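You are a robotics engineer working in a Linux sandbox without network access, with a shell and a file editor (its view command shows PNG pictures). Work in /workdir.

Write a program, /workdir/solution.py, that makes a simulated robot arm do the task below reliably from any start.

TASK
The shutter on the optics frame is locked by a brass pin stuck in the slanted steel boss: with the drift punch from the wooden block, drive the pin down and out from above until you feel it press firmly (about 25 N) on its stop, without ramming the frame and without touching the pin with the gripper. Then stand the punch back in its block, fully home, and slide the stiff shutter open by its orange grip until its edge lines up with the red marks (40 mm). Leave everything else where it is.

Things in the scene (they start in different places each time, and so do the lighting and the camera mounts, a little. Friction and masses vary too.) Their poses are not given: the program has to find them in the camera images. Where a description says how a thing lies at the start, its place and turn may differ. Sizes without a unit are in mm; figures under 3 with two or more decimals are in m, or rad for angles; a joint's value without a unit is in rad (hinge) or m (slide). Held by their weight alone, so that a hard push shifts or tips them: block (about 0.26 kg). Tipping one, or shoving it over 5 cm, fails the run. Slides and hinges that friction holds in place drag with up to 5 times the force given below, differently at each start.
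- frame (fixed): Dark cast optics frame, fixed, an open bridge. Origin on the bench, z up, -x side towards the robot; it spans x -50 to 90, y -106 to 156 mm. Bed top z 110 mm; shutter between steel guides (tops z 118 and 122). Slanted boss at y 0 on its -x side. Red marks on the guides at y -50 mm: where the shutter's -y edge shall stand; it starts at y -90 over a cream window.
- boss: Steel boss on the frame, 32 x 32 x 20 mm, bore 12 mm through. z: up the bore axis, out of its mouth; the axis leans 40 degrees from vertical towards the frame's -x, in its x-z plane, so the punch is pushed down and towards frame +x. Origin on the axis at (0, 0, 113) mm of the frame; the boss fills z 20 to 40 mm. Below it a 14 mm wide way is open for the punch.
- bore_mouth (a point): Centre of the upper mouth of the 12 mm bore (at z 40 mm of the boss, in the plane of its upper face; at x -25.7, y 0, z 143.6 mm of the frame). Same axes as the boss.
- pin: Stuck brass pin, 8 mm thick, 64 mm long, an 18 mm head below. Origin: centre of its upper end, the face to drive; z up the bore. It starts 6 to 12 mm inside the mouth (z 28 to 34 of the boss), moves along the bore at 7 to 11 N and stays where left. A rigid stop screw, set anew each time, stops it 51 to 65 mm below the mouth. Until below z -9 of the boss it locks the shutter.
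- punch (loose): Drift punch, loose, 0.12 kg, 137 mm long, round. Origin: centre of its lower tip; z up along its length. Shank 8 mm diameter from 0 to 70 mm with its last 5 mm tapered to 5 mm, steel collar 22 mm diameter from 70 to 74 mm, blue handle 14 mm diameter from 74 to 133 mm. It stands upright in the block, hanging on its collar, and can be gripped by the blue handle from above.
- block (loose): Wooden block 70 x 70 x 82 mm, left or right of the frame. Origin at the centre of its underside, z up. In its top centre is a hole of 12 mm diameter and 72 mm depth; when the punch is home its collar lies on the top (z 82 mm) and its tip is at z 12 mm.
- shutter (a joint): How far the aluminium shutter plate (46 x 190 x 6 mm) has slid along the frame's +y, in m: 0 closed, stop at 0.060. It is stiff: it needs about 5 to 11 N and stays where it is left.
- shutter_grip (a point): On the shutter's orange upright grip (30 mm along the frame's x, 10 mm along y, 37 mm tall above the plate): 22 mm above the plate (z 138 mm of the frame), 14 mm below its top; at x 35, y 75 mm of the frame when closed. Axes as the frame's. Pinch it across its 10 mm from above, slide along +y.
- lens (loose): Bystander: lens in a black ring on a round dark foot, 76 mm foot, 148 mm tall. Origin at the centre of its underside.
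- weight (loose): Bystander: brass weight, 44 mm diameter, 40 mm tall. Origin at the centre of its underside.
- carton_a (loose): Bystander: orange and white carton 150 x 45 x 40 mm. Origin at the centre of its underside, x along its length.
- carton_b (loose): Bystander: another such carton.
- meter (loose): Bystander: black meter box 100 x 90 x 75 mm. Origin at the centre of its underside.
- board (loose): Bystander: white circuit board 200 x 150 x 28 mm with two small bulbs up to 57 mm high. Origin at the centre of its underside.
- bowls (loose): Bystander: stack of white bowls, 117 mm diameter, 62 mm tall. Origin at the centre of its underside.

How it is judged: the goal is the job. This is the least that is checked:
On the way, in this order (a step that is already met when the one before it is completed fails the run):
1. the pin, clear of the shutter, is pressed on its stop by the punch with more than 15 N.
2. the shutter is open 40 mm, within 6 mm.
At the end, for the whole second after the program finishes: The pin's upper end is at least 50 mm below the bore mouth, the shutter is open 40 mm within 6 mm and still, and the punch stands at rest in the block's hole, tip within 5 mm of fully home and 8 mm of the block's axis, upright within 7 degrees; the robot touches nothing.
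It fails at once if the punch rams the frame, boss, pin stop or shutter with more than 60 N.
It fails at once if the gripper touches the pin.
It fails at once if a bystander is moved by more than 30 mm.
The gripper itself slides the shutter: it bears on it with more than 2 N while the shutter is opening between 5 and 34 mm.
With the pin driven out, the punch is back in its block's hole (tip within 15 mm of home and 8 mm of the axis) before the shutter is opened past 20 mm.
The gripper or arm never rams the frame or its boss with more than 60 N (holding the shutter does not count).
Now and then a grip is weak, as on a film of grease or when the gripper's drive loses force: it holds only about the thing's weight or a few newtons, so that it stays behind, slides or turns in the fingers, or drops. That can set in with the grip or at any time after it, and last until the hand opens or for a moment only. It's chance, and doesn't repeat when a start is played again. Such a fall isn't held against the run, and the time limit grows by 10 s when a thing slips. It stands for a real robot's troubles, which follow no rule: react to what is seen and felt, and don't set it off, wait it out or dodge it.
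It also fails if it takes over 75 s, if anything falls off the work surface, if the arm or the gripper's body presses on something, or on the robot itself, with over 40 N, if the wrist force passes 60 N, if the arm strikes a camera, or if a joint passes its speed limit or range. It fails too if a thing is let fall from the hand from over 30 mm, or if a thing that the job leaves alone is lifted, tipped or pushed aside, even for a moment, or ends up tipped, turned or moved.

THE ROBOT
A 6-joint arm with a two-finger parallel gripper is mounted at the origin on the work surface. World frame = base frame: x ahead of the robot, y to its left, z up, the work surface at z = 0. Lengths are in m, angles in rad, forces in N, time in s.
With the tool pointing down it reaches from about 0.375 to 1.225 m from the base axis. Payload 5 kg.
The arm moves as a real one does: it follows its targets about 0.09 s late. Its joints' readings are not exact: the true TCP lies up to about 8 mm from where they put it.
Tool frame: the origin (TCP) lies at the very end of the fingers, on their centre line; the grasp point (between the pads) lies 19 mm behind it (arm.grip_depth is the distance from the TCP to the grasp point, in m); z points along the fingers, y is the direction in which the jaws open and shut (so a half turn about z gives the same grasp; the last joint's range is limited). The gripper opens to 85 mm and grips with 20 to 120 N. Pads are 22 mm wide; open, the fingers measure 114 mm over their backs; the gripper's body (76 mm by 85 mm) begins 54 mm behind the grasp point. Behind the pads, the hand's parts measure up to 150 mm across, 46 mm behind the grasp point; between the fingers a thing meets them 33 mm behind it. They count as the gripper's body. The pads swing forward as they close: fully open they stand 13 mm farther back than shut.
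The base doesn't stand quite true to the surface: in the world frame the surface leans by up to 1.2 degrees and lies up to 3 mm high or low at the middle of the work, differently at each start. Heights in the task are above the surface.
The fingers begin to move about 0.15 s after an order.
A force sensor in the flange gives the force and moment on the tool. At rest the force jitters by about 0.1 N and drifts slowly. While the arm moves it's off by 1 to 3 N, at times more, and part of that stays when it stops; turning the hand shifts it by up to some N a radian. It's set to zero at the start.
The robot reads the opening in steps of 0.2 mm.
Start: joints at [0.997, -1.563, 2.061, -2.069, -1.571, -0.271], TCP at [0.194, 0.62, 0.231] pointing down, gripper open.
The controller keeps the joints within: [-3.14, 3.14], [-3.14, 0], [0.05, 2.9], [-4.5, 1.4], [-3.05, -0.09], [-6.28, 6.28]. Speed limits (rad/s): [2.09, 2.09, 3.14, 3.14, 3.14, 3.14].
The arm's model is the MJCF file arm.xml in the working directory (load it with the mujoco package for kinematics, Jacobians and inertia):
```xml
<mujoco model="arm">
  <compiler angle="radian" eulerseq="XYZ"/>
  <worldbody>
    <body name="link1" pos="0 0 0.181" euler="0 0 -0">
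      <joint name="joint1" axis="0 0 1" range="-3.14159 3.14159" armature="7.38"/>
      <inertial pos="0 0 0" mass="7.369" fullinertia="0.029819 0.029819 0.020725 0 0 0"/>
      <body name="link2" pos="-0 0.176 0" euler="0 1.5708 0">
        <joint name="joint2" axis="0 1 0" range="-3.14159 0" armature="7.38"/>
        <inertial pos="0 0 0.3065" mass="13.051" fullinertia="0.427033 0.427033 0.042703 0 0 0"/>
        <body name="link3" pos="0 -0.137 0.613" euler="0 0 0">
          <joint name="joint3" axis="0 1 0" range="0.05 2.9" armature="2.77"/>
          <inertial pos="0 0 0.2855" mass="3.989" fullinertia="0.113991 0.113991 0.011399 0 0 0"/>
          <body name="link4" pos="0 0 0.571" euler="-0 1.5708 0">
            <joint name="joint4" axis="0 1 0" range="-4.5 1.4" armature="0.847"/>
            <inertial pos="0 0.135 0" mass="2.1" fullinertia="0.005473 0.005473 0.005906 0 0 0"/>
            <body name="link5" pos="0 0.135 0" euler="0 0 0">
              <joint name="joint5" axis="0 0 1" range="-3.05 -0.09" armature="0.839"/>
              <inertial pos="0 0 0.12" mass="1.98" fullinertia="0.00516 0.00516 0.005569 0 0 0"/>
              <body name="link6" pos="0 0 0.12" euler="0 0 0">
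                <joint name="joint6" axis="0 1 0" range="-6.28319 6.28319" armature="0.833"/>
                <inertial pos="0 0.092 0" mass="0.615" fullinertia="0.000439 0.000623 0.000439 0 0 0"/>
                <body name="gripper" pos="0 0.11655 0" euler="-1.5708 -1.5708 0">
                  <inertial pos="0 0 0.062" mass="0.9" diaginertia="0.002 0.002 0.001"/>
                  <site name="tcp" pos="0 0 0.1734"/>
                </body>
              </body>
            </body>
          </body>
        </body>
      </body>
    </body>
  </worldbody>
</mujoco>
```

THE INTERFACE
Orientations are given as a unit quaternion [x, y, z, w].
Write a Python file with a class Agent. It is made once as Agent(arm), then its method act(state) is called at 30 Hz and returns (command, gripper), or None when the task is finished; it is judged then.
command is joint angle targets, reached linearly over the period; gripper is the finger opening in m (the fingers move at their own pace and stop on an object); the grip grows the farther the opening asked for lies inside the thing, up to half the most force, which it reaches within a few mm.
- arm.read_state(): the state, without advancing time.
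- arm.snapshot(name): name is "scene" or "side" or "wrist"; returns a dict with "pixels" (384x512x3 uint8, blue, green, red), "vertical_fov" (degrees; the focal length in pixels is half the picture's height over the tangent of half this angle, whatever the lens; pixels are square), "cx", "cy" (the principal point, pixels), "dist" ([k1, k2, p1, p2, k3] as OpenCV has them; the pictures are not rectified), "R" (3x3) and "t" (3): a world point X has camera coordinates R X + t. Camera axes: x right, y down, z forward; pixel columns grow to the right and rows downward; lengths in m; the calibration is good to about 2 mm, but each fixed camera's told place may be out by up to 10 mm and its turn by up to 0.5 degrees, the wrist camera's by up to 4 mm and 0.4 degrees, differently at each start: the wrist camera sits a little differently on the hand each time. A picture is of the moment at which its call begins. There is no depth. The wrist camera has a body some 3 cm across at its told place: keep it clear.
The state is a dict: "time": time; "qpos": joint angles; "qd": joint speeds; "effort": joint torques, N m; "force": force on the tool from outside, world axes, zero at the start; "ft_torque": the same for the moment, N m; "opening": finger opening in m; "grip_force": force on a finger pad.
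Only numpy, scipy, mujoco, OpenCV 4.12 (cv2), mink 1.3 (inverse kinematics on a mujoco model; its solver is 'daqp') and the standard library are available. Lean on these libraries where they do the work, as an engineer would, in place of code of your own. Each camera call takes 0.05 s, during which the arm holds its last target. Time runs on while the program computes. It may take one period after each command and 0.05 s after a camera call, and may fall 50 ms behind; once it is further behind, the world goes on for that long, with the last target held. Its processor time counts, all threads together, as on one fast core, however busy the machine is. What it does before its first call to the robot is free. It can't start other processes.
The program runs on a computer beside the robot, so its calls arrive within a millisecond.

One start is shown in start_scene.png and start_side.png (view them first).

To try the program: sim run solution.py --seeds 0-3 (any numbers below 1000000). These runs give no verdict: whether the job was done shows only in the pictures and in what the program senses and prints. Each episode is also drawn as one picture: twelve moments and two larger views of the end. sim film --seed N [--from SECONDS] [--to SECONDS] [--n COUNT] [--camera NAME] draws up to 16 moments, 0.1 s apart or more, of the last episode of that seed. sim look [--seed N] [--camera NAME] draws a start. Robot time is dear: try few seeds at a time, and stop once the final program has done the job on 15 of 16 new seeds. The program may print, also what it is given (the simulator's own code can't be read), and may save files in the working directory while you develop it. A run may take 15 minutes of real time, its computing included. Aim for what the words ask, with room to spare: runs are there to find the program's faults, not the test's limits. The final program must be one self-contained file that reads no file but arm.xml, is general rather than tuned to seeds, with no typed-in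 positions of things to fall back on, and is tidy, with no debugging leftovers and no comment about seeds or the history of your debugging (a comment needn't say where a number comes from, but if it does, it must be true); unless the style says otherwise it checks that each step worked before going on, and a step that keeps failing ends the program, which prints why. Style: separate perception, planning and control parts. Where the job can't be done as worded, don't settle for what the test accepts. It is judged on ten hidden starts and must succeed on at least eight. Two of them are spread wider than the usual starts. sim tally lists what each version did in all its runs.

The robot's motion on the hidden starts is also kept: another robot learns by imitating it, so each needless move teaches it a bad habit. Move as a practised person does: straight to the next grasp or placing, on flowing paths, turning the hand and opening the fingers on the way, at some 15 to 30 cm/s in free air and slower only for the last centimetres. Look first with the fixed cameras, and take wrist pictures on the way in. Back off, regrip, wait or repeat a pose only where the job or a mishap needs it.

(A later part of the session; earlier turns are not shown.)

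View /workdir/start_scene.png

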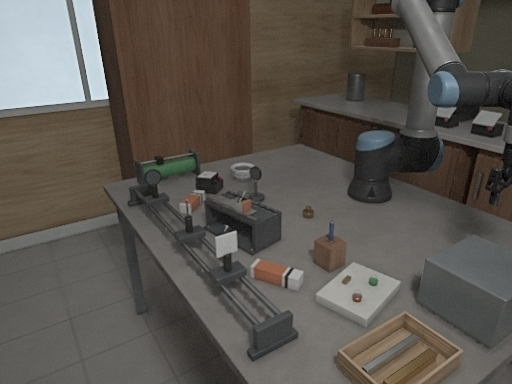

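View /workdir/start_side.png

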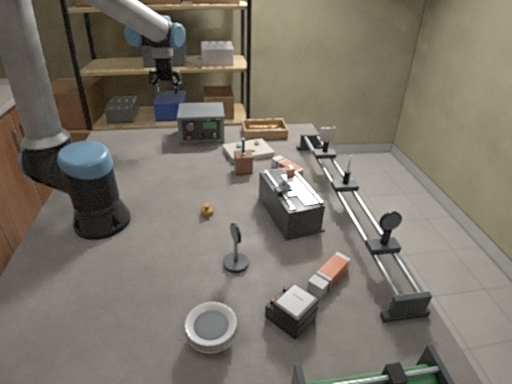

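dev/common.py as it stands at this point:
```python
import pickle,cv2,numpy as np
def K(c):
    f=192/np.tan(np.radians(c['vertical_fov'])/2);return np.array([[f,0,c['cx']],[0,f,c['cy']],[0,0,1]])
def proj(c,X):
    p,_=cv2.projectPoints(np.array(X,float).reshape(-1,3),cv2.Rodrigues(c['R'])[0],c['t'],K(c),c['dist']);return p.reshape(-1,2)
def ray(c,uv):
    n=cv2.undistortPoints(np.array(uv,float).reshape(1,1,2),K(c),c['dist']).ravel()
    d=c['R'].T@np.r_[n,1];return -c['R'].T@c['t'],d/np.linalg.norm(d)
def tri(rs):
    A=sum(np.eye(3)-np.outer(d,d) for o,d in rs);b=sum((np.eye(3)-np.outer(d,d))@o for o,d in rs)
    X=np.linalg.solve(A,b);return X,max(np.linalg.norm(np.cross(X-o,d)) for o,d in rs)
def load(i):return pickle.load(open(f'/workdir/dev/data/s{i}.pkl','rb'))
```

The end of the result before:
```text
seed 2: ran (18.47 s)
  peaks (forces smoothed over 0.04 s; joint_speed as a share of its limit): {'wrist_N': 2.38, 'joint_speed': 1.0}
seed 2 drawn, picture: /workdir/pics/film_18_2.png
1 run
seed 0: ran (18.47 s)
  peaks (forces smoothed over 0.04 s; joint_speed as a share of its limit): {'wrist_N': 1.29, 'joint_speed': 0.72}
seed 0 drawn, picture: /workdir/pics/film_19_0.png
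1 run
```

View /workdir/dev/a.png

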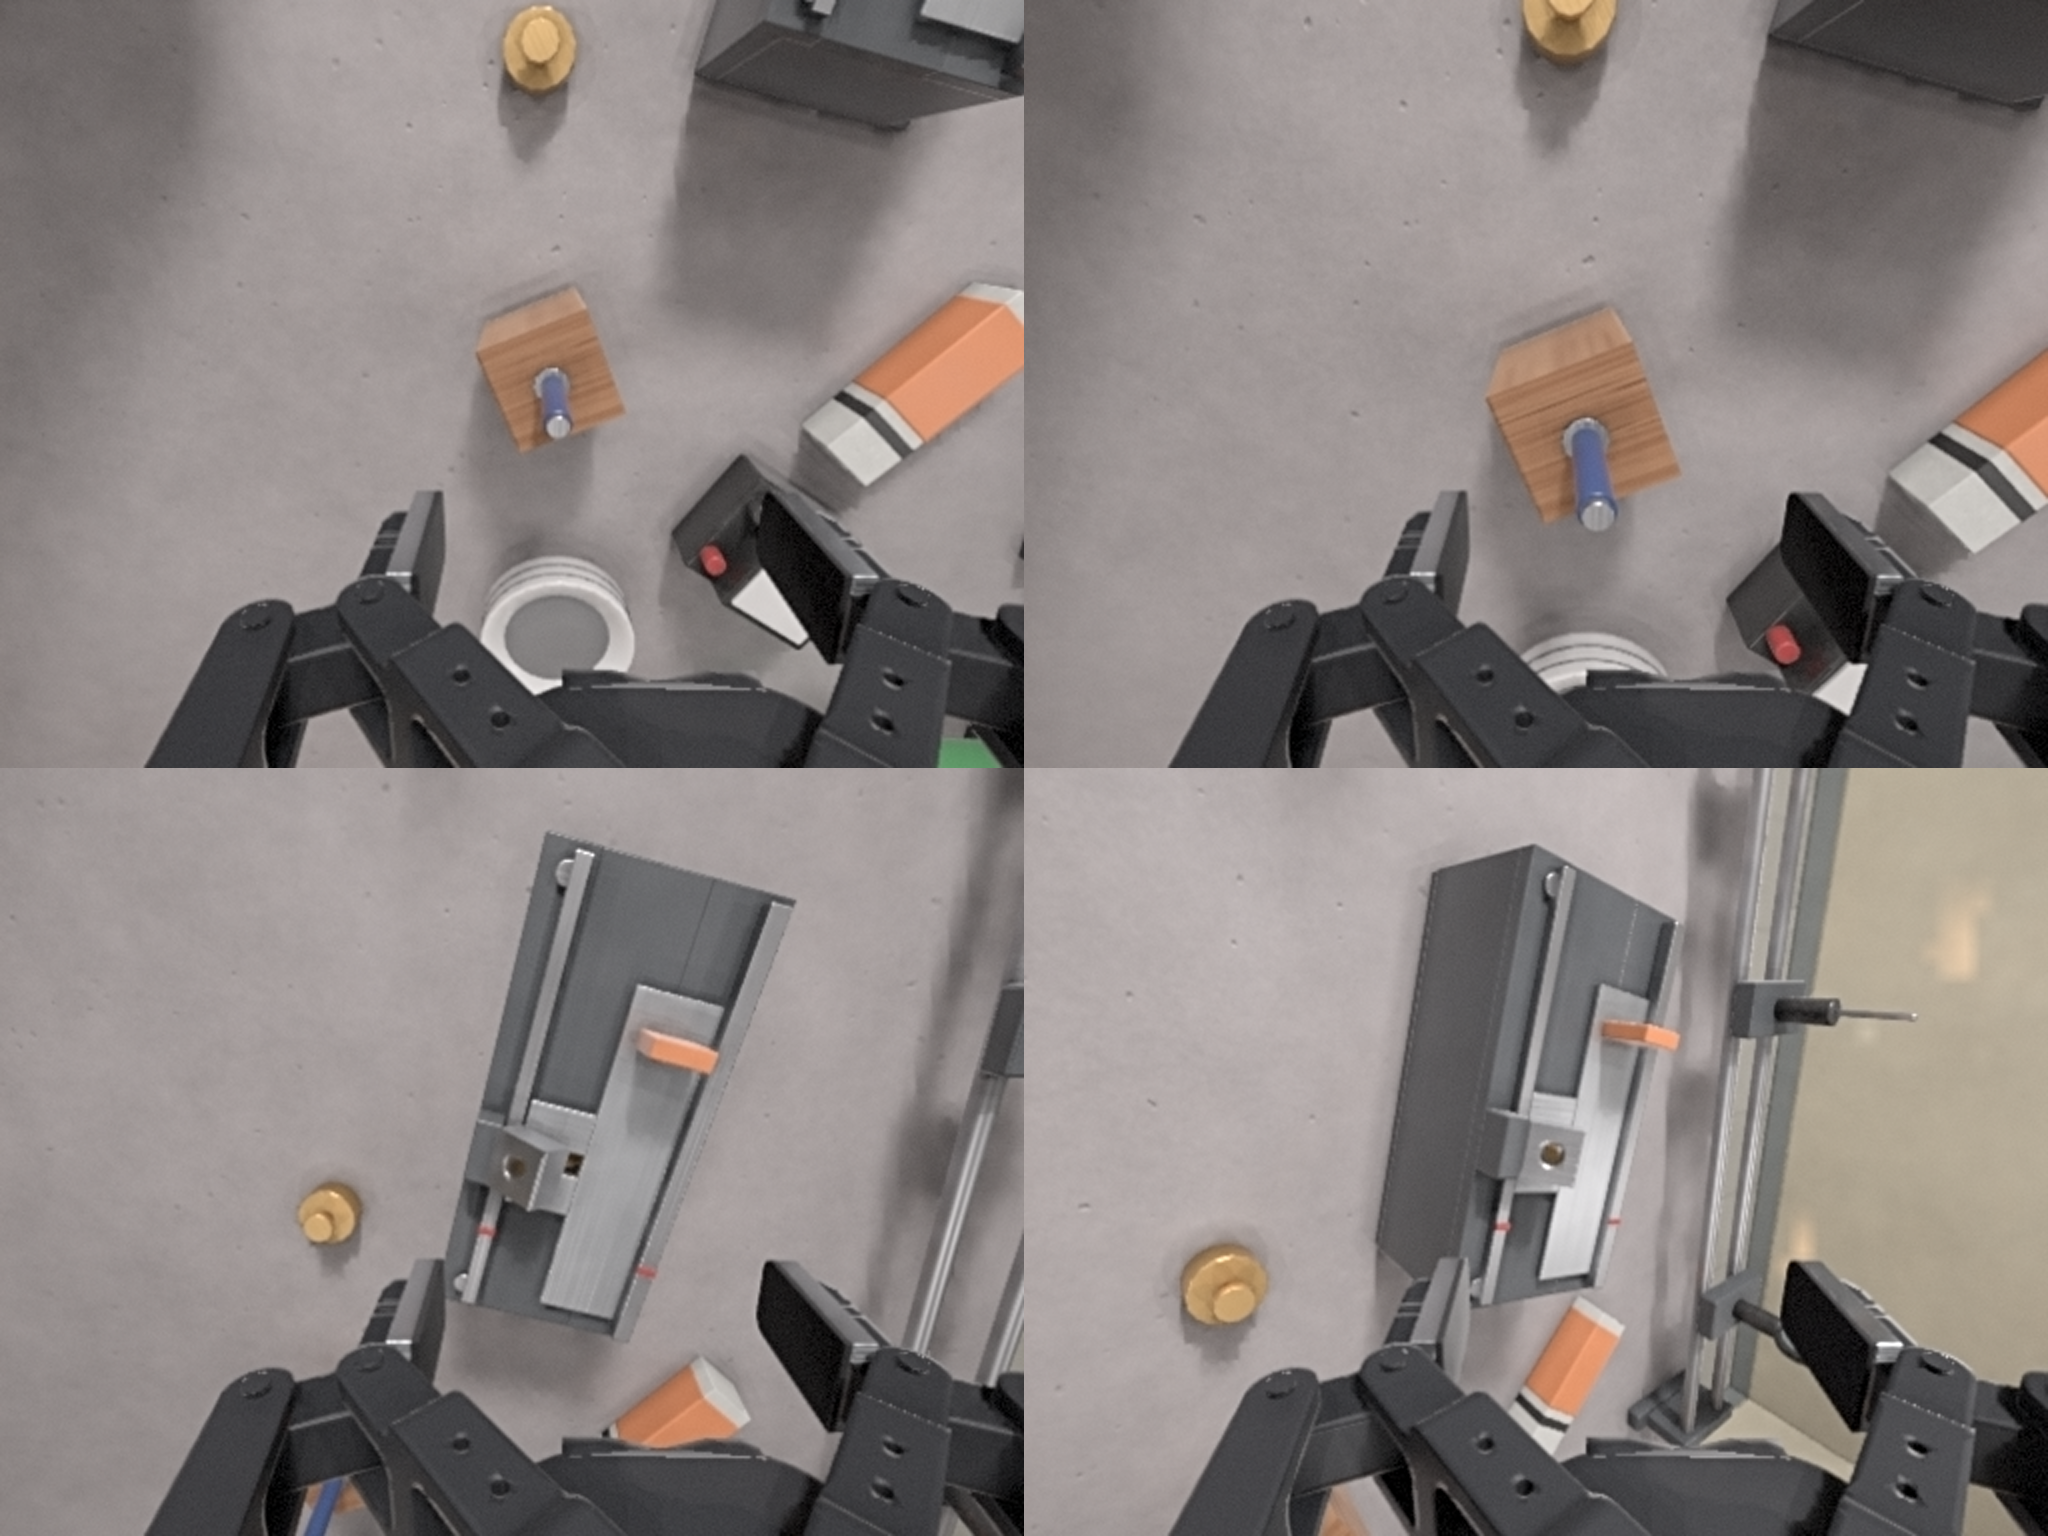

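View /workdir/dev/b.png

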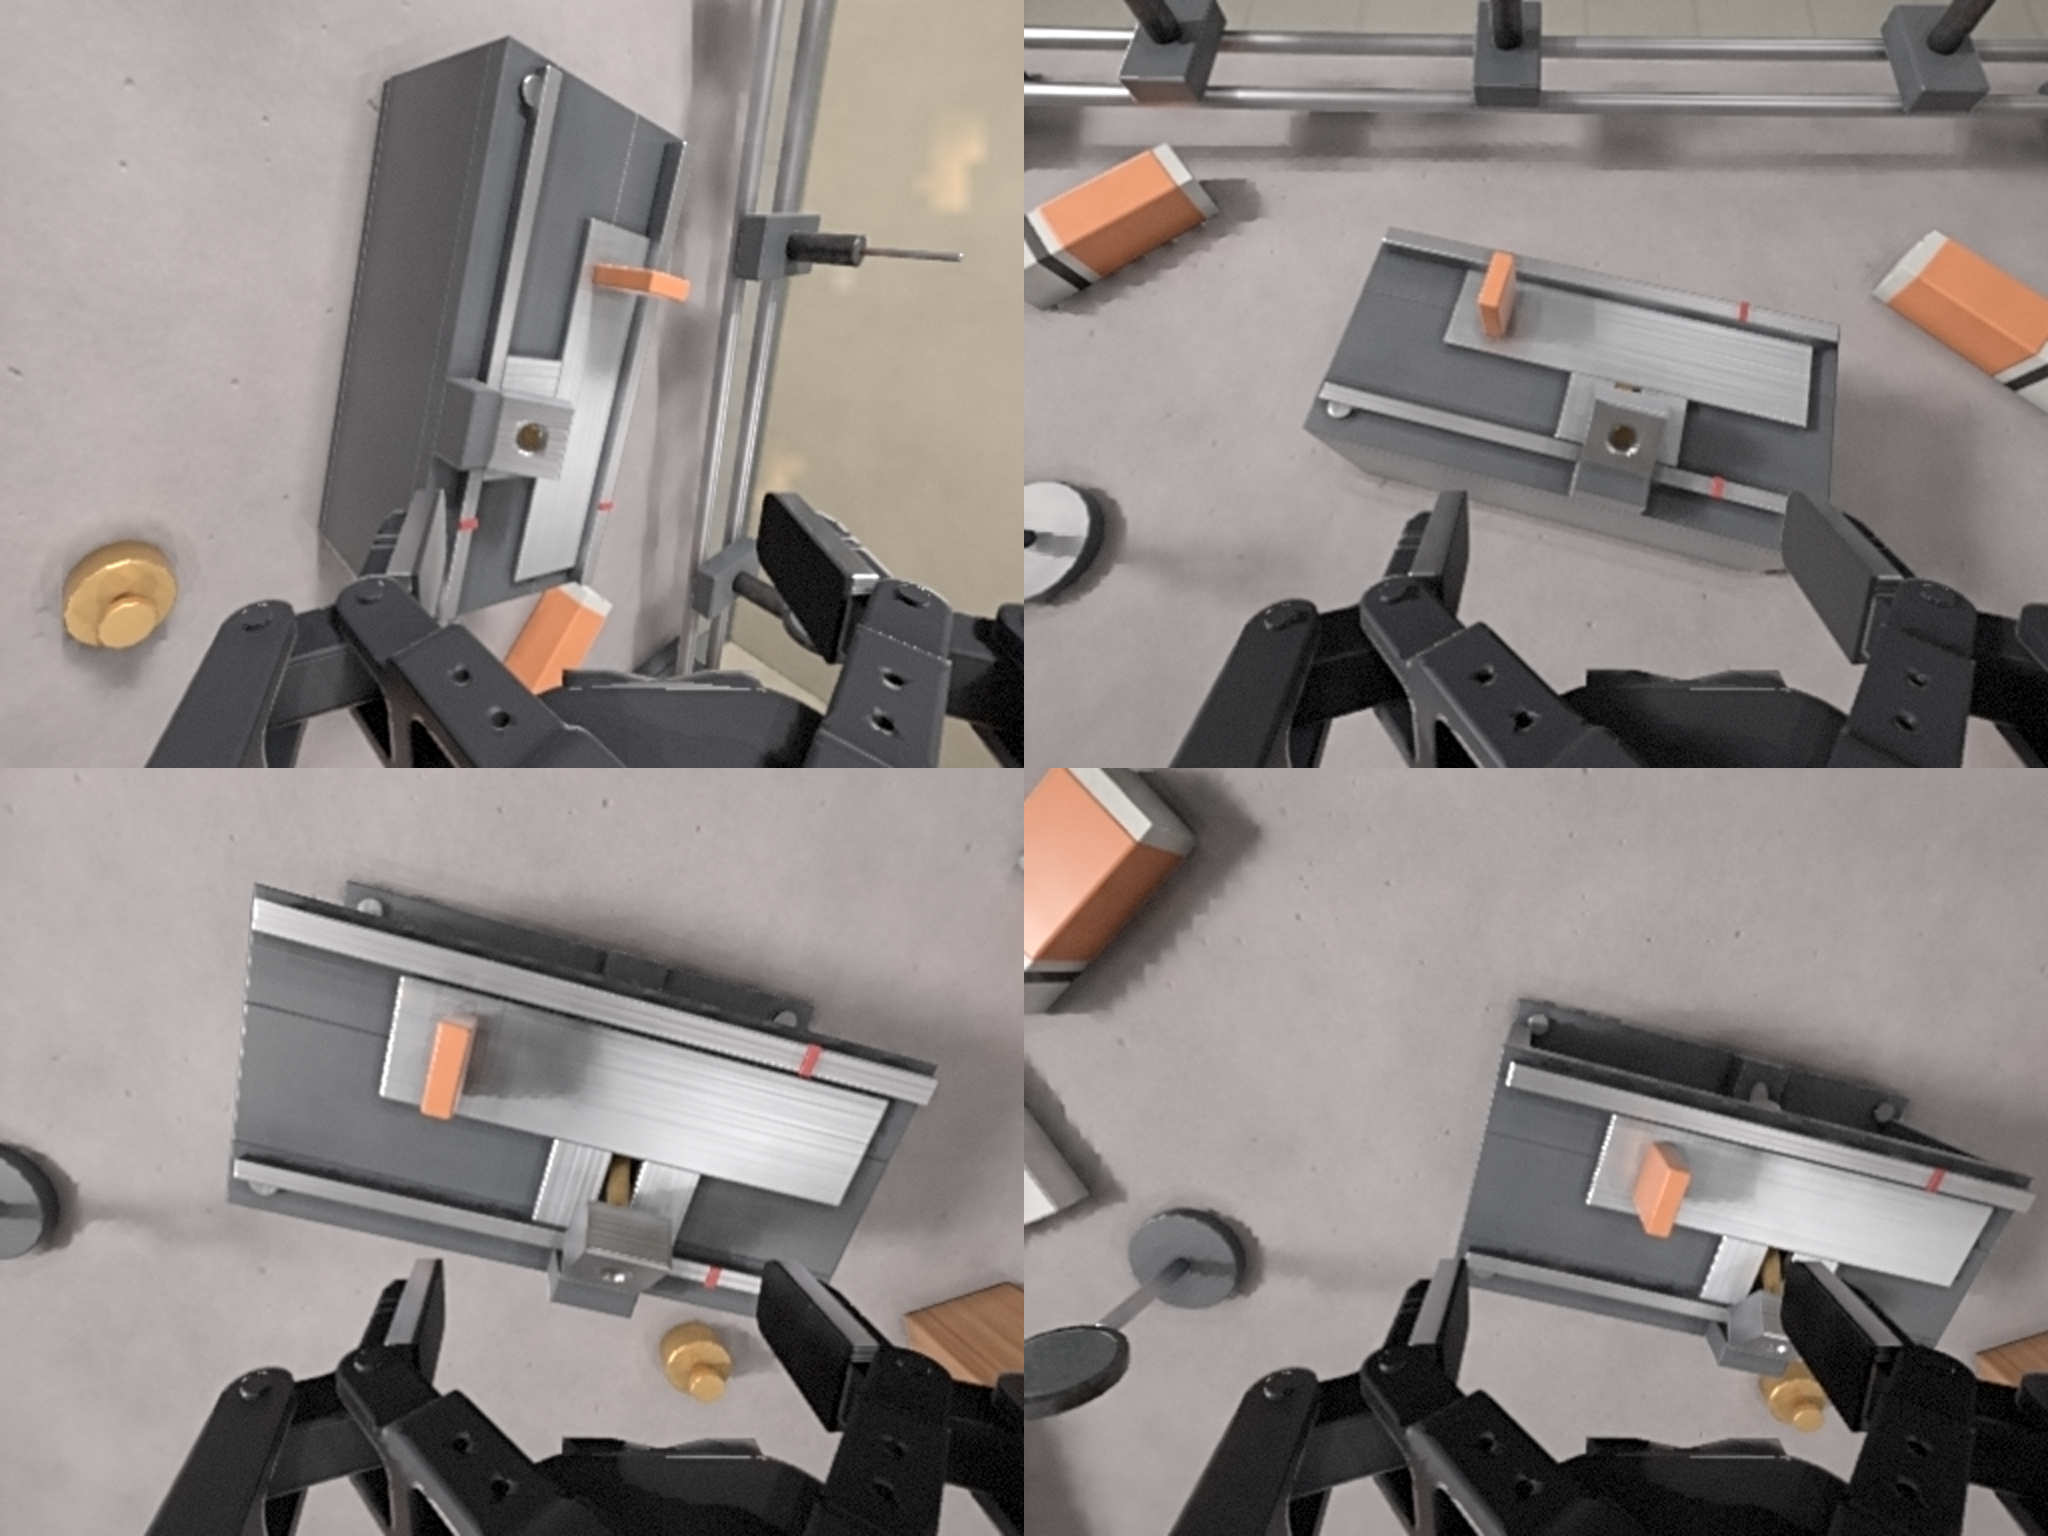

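```bash
cd /workdir/dev; cat > g1.py <<'E'
from common import *
from scipy.optimize import least_squares
from scipy.spatial.transform import Rotation as Ro
np.set_printoptions(precision=1,suppress=True)
L=pickle.load(open('data/p2.pkl','rb'))
off={3:(0,768),4:(1024,768),5:(0,0),6:(1024,0),7:(0,768),8:(1024,768)}
pts={'bedA':{3:(546,831),4:(1534,845),5:(509,36),6:(1304,429),7:(227,1199)},
'bedB':{3:(445,1298)},
'footA':{4:(1433,872),5:(386,80)},'footB':{4:(1376,1243),5:(319,526)},
'mouth':{3:(515,1167),4:(1552,1153),5:(531,438),6:(1623,438)},
'shA':{3:(638,985),4:(1599,983),5:(589,218),6:(1444,342),7:(380,1096),8:(1587,1201)},
'shB':{3:(542,1303),4:(1540,1279),5:(515,579),6:(1806,424),7:(839,1205),8:(1952,1284)},
'red1':{3:(486,1232),4:(1502,1226),5:(468,524),6:(1717,487),7:(713,1276)},
'red2':{3:(647,1272),4:(1614,1222),5:(605,506),6:(1744,310),7:(810,1061),8:(1936,1180)},
'g2a':{3:(793,905),5:(687,143),6:(1388,228),7:(253,898),8:(1509,1063)},
'g2b':{3:(628,1341),6:(1839,326),7:(937,1081),8:(2034,1196)},
'g1a':{3:(594,852),5:(560,68),6:(1324,382),7:(236,1159)},
'plA':{7:(348,881),8:(1519,998)},'plB':{7:(813,1001),8:(1907,1100)},
'pedA':{5:(447,377),7:(549,1298),6:(1569,494)},
}
X={}
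for n,o in pts.items():
    if len(o)>1:
        X[n],e=tri([ray(L[k],(np.array(u)-off[k]+.5)/2-.5) for k,u in o.items()]);
y=X['shA']-X['shB'];y/=np.linalg.norm(y);x=np.cross(y,[0,0,1]);x/=np.linalg.norm(x);R=np.c_[x,y,np.cross(x,y)]
for n in X:print(n,R.T@(X[n]-X['mouth'])*1000+[-25.7,0,143.6])
pickle.dump((R,X['mouth']-R@[-.0257,0,.1436]),open('data/f2.pkl','wb'))
T=[cv2.resize(load(i)['wrist']['pixels'][225:384,90:500],None,fx=2.4,fy=2.4,interpolation=cv2.INTER_CUBIC) for i in range(8)]
cv2.imwrite('a.png',np.vstack([np.hstack(T[i:i+2]) for i in range(0,8,2)]))
E
python g1.py
```

View /workdir/dev/a.png

```text
bedA [-49.2 155.4 111. ]
footA [-47.6 155.    5.3]
footB [ -42.1 -109.7   -9.4]
mouth [-25.7   0.  143.6]
shA [ 11.7 100.1 116.4]
shB [ 11.7 -89.4 116.4]
red1 [-31.1 -49.6 119.9]
red2 [ 63.4 -50.  124.7]
g2a [ 69.2 151.6 121.7]
g2b [ 67.2 -98.6 122.8]
g1a [-26.2 151.  119. ]
plA [ 89.4 157.2   6.3]
plB [ 89.3 -94.   22.7]
pedA [-55.8  17.8 121.8]
```

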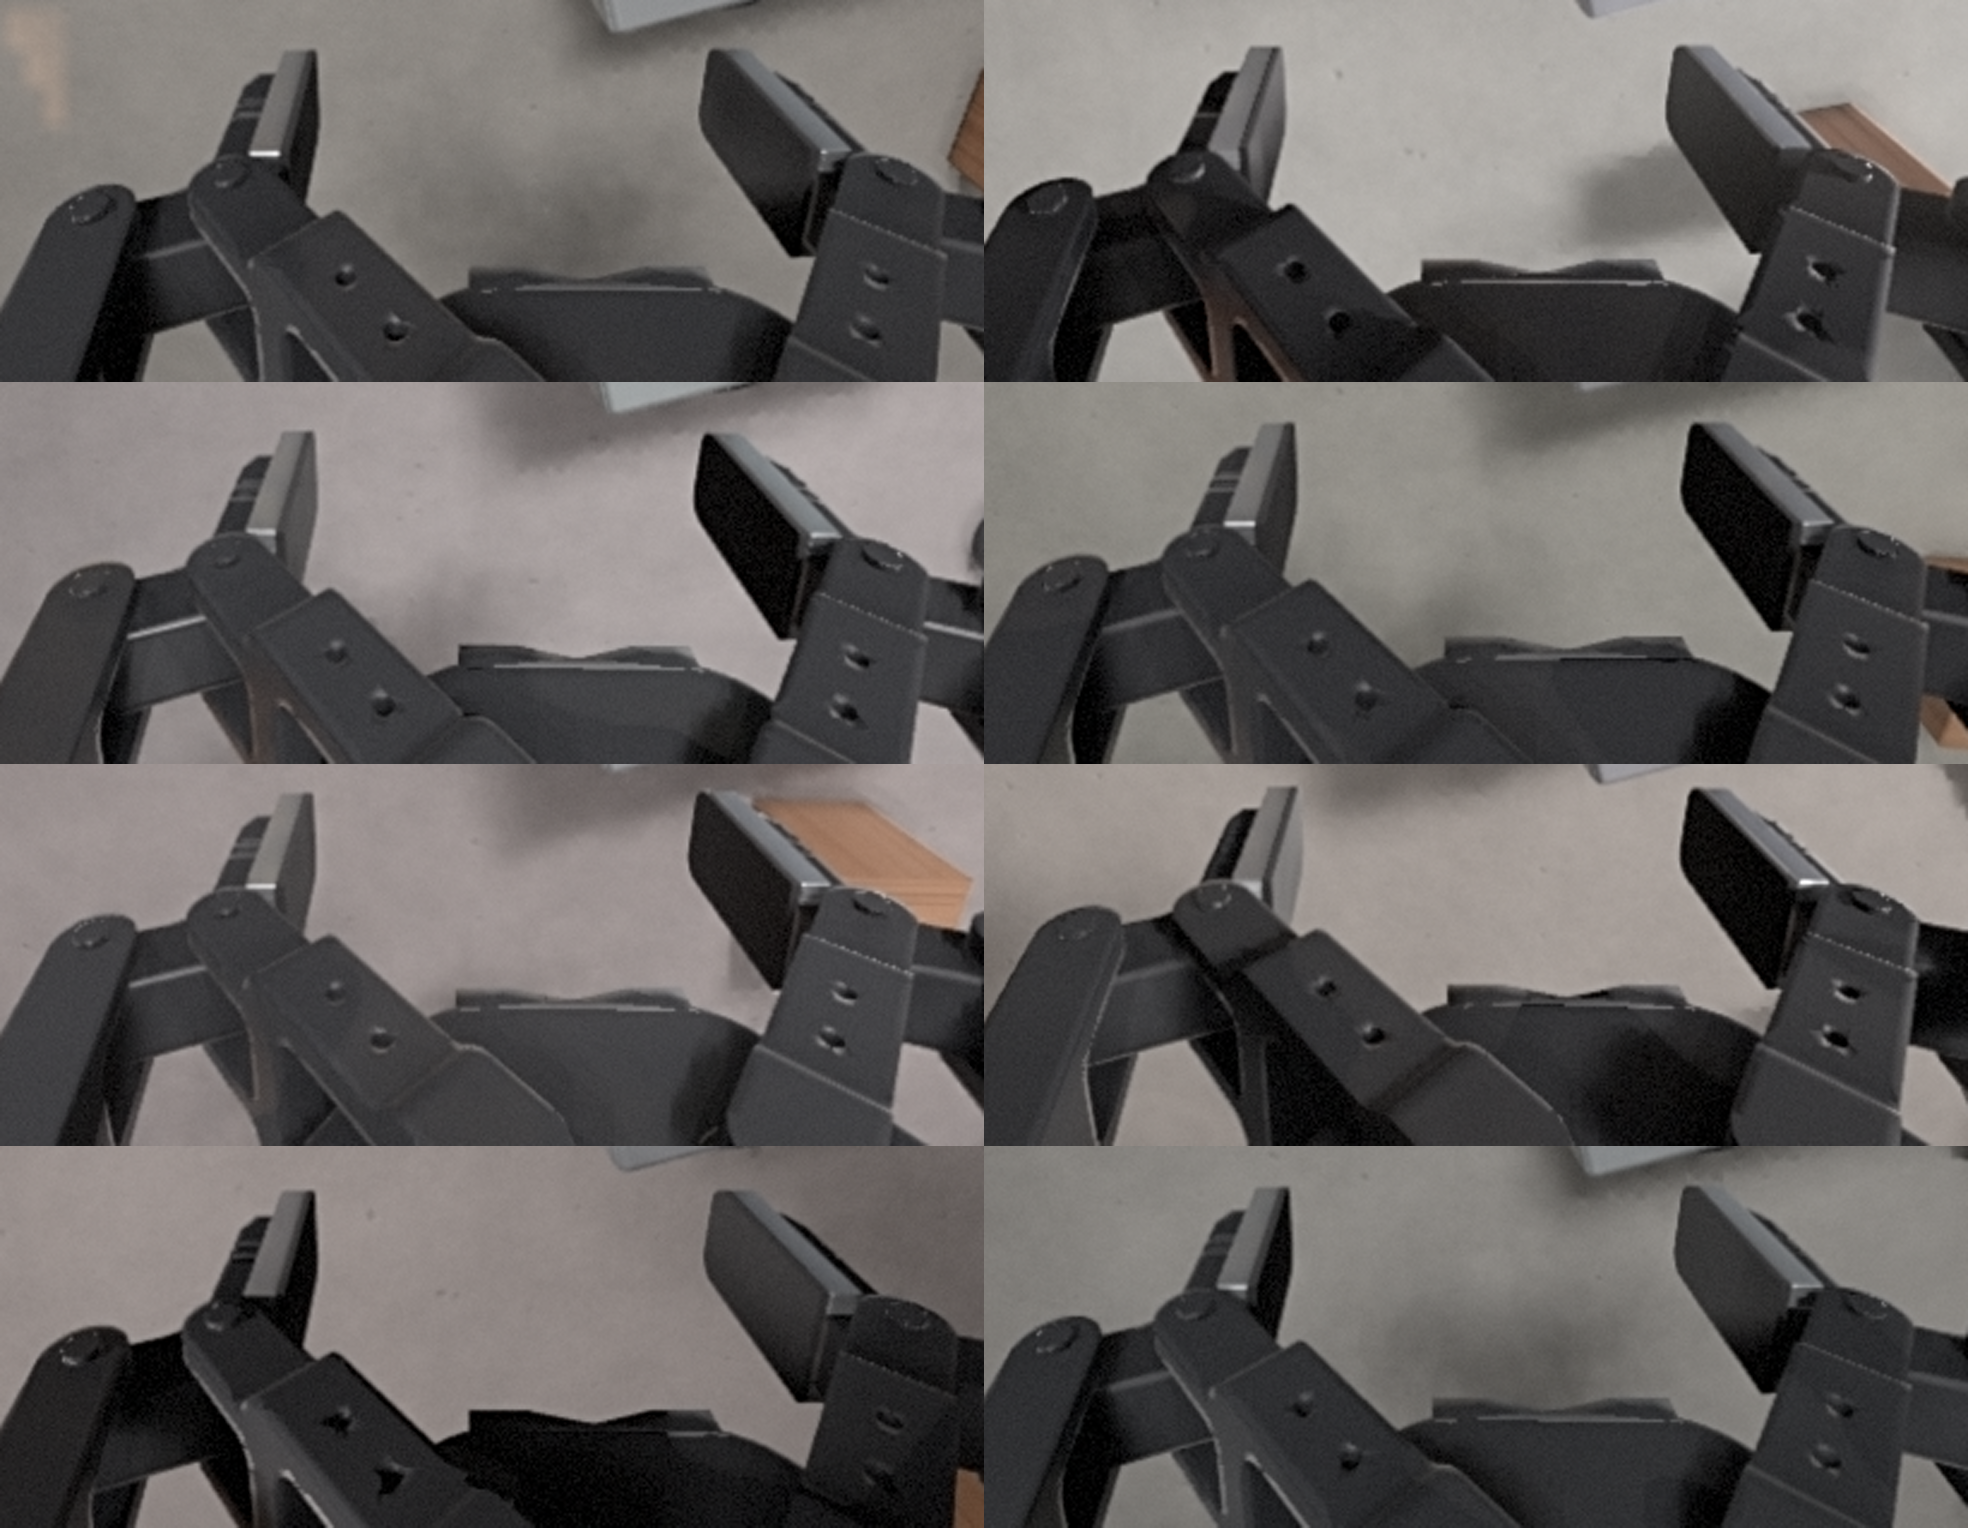

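```bash
cd /workdir/dev; cat > core0.py <<'E'
import itertools
import cv2, mujoco, numpy as np
from scipy.spatial.transform import Rotation
MM = 1e-3
def pose(position=(0,0,0), turn=(0,0,0)):
    T = np.eye(4); T[:3,:3] = Rotation.from_rotvec(turn).as_matrix(); T[:3,3] = position
    return T
inv=np.linalg.inv
def apply(T, points): return np.asarray(points) @ T[:3,:3].T + T[:3,3]
def unit(v): return v/np.maximum(np.linalg.norm(v,axis=-1,keepdims=True),1e-12)

class View:
    def __init__(self, shot, mount_error=np.eye(4)):
        self.image = cv2.GaussianBlur(np.sqrt(shot["pixels"].astype(np.float32)+8),(0,0),.6)
        self.focal = shot["pixels"].shape[0]/2/np.tan(np.radians(shot["vertical_fov"])/2)
        self.centre = np.array([shot["cx"],shot["cy"]]); self.k1=shot["dist"][0]
        T=np.eye(4);T[:3,:3]=shot["R"];T[:3,3]=shot["t"]
        self.pose=inv(T)@mount_error; self.to_cam=inv(self.pose); self.eye=self.pose[:3,3]
    def project(self,X):
        P=apply(self.to_cam,X);n=P[...,:2]/P[...,2:]
        return n*(1+self.k1*(n*n).sum(-1,keepdims=True))*self.focal+self.centre
def box(x,y,z,at=np.eye(4)):
    lo,hi=np.array([x,y,z],float).T*MM
    return at@pose((lo+hi)/2),(hi-lo)/2
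def box_edges(T,half,step):
    P=[];D=[]
    for a in range(3):
        b,c=(a+1)%3,(a+2)%3
        n=max(1,int(2*half[a]/step))
        for sb,sc in itertools.product((-1,1),repeat=2):
            p=np.zeros((n,3));p[:,a]=((np.arange(n)+.5)/n*2-1)*half[a];p[:,b]=sb*half[b];p[:,c]=sc*half[c]
            P.append(apply(T,p));D.append(np.tile(T[:3,a],(n,1)))
    return np.vstack(P),np.vstack(D)
def hidden(boxes,P,eye):
    h=np.zeros(len(P),bool)
    for T,half in boxes:
        Ti=inv(T);o=apply(Ti,eye);d=apply(Ti,P)-o+1e-12;hh=half-.0002
        a,b=(-hh-o)/d,(hh-o)/d
        t0=np.minimum(a,b).max(1);t1=np.maximum(a,b).min(1)
        h|=(t0<t1)&(t0<1)&(t0>0)
    return h
def profiles(view,uv,tan,r):
    nrm=tan[:,::-1]*[1,-1];s=np.arange(-r-1,r+2)
    acc=0
    for a in(-2,0,2):
        g=(uv[:,None]+a*tan[:,None]+s[None,:,None]*nrm[:,None]).astype('f4')
        acc=acc+cv2.remap(view.image,g,None,cv2.INTER_LINEAR,borderMode=cv2.BORDER_REPLICATE)/3
    return np.linalg.norm(acc[:,2:]-acc[:,:-2],axis=2),nrm
def peaks(S,sig,floor=.25):
    r=S.shape[1]//2;s=np.arange(-r+1,r)
    a,b,c=S[:,:-2],S[:,1:-1],S[:,2:]
    pk=(b>=a)&(b>c)&(b>floor);off=s+np.where(pk,.5*(a-c)/np.minimum(a-2*b+c,-1e-6),0)
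    w=pk*np.minimum(b,2.5)*np.exp(-.5*(off/sig)**2);k=w.argmax(1);i=np.arange(len(S))
    return off[i,k],np.where(w[i,k]>0,np.minimum(b[i,k],1.5)/1.5,0)
E
cat > g2.py <<'E'
from core0 import *
import pickle
from scipy.optimize import least_squares
np.set_printoptions(precision=2,suppress=True,linewidth=160)
BOSS=pose([0,0,.113],[0,-np.radians(40),0])
D=dict(bx=70,ph=8,g1a=-35,g1b=-27,g1y0=-100,g1y1=150,g2a=59,g2b=68,g2y0=-100,g2y1=150,tx=-25,ty=27,ti=7,pa=-52,pb=-30,py=18,pz=124,sa=12,sb=58)
def model(d):
    return [box((-50,d['bx']),(-106,156),(0,110)),box((d['bx']-5,90),(-106,156),(0,d['ph'])),
    box((d['g1a'],d['g1b']),(d['g1y0'],d['g1y1']),(109,118)),box((d['g2a'],d['g2b']),(d['g2y0'],d['g2y1']),(109,122)),
    box((d['sa'],d['sb']),(-90,100),(109,116)),box((20,50),(70,80),(115,152)),box((d['tx'],13),(d['ti'],d['ty']),(109,116)),box((d['tx'],13),(-d['ty'],-d['ti']),(109,116)),
    box((-16,16),(-16,16),(20,40),BOSS),box((d['pa'],d['pb']),(-d['py'],d['py']),(109,d['pz']))]
def samples(d,n=None):
    B=model(d);B0=model(D);P=[];T=[]
    for (t,h),(t0,h0) in zip(B,B0):
        p,tt=box_edges(t0,h0,.005);P.append(apply(t,apply(inv(t0),p)/h0*h));T.append(tt)
    a=np.linspace(0,2*np.pi,12,endpoint=False);c=np.c_[np.cos(a),np.sin(a),0*a]
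    P.append(apply(BOSS,c*.006+[0,0,.04]));T.append(np.c_[-c[:,1],c[:,0],0*a]@BOSS[:3,:3].T)
    return np.vstack(P),np.vstack(T)
L=pickle.load(open('data/p2.pkl','rb'));R,t=pickle.load(open('data/f2.pkl','rb'));F=np.eye(4);F[:3,:3]=R;F[:3,3]=t
ks=[3,4,5,6,7,8,9];V=[View(L[k]) for k in ks];names=list(D);x=np.r_[[D[n] for n in names],np.zeros(6*len(V))]
def unpack(x):
    return dict(zip(names,x)),[F@pose(v[:3]*MM,v[3:]*.01) for v in x[len(names):].reshape(-1,6)]
for it,sig in enumerate((3,2,2,1.5,1,1,1)):
    d,Fs=unpack(x);P,T=samples(d);obs=[]
    for v,Fk in zip(V,Fs):
        uv=v.project(apply(Fk,P));tan=unit(v.project(apply(Fk,P+T*.001))-uv)
        ok=~hidden(model(d),P,apply(inv(Fk),v.eye))&(uv[:,0]>3)&(uv[:,0]<508)&(uv[:,1]>3)&((uv[:,1]<243)|((uv[:,0]>225)&(uv[:,0]<375)&(uv[:,1]<300)))
        S,n=profiles(v,uv[ok],tan[ok],6);o,w=peaks(S,sig);obs.append((ok,uv[ok]+n*o[:,None],n,w))
    def res(x):
        d,Fs=unpack(x);P,_=samples(d)
        return np.concatenate([np.sqrt(w)*((v.project(apply(Fk,P[ok]))-u)*n).sum(1) for v,Fk,(ok,u,n,w) in zip(V,Fs,obs)]+[(x[:len(names)]-list(D.values()))*.05])
    r=least_squares(res,x,loss='cauchy',f_scale=.5,max_nfev=12);x=r.x
print({k:round(float(v),1) for k,v in unpack(x)[0].items()});print(x[len(names):].reshape(-1,6),np.median(abs(r.fun)))
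d,Fs=unpack(x);P,T=samples(d);O=[]
for k,v,Fk,(ok,u,n,w) in zip(ks,V,Fs,obs):
    im=cv2.resize(L[k]['pixels'],None,fx=4,fy=4,interpolation=cv2.INTER_CUBIC);uv=v.project(apply(Fk,P[ok]))
    for p,e,ww in zip(uv,((uv-u)*n).sum(1),w):cv2.circle(im,tuple(np.round(p*4+1.5).astype(int)),2,(0,255,0) if abs(e)<.7 and ww>0 else (0,0,255),-1)
    O.append(im)
cv2.imwrite('a.png',np.hstack([O[2][:1300,600:1450],O[0][:1300,800:1650]]));cv2.imwrite('b.png',np.vstack([O[3][400:1150,450:1950],O[4][180:1150,420:1920]]))
E
time python g2.py
```

View /workdir/dev/a.png

View /workdir/dev/b.png

```text
{'bx': 72.7, 'ph': 7.3, 'g1a': -33.9, 'g1b': -25.8, 'g1y0': -99.4, 'g1y1': 150.4, 'g2a': 59.8, 'g2b': 70.3, 'g2y0': -100.5, 'g2y1': 149.7, 'tx': -23.7, 'ty': 30.5, 'ti': 6.8, 'pa': -49.9, 'pb': -26.3, 'py': 17.1, 'pz': 132.2, 'sa': 12.1, 'sb': 57.6}
[[ 4.88  0.85  0.26  0.72 -2.78 -0.44]
 [ 2.67 -0.05  0.32  0.89 -1.92 -0.18]
 [ 2.66  0.34  0.11  0.94 -1.95 -0.23]
 [-1.69  0.36 -0.6  -0.03 -1.02 -0.75]
 [-0.38  1.58  0.51  0.14 -1.26 -0.34]
 [-1.02  2.17 -0.05  0.76 -1.23 -0.62]
 [ 3.02  5.35  0.02  1.28 -0.92 -0.39]] 0.2150651919035904

real	0m11.707s
user	0m29.172s
sys	0m0.291s
```

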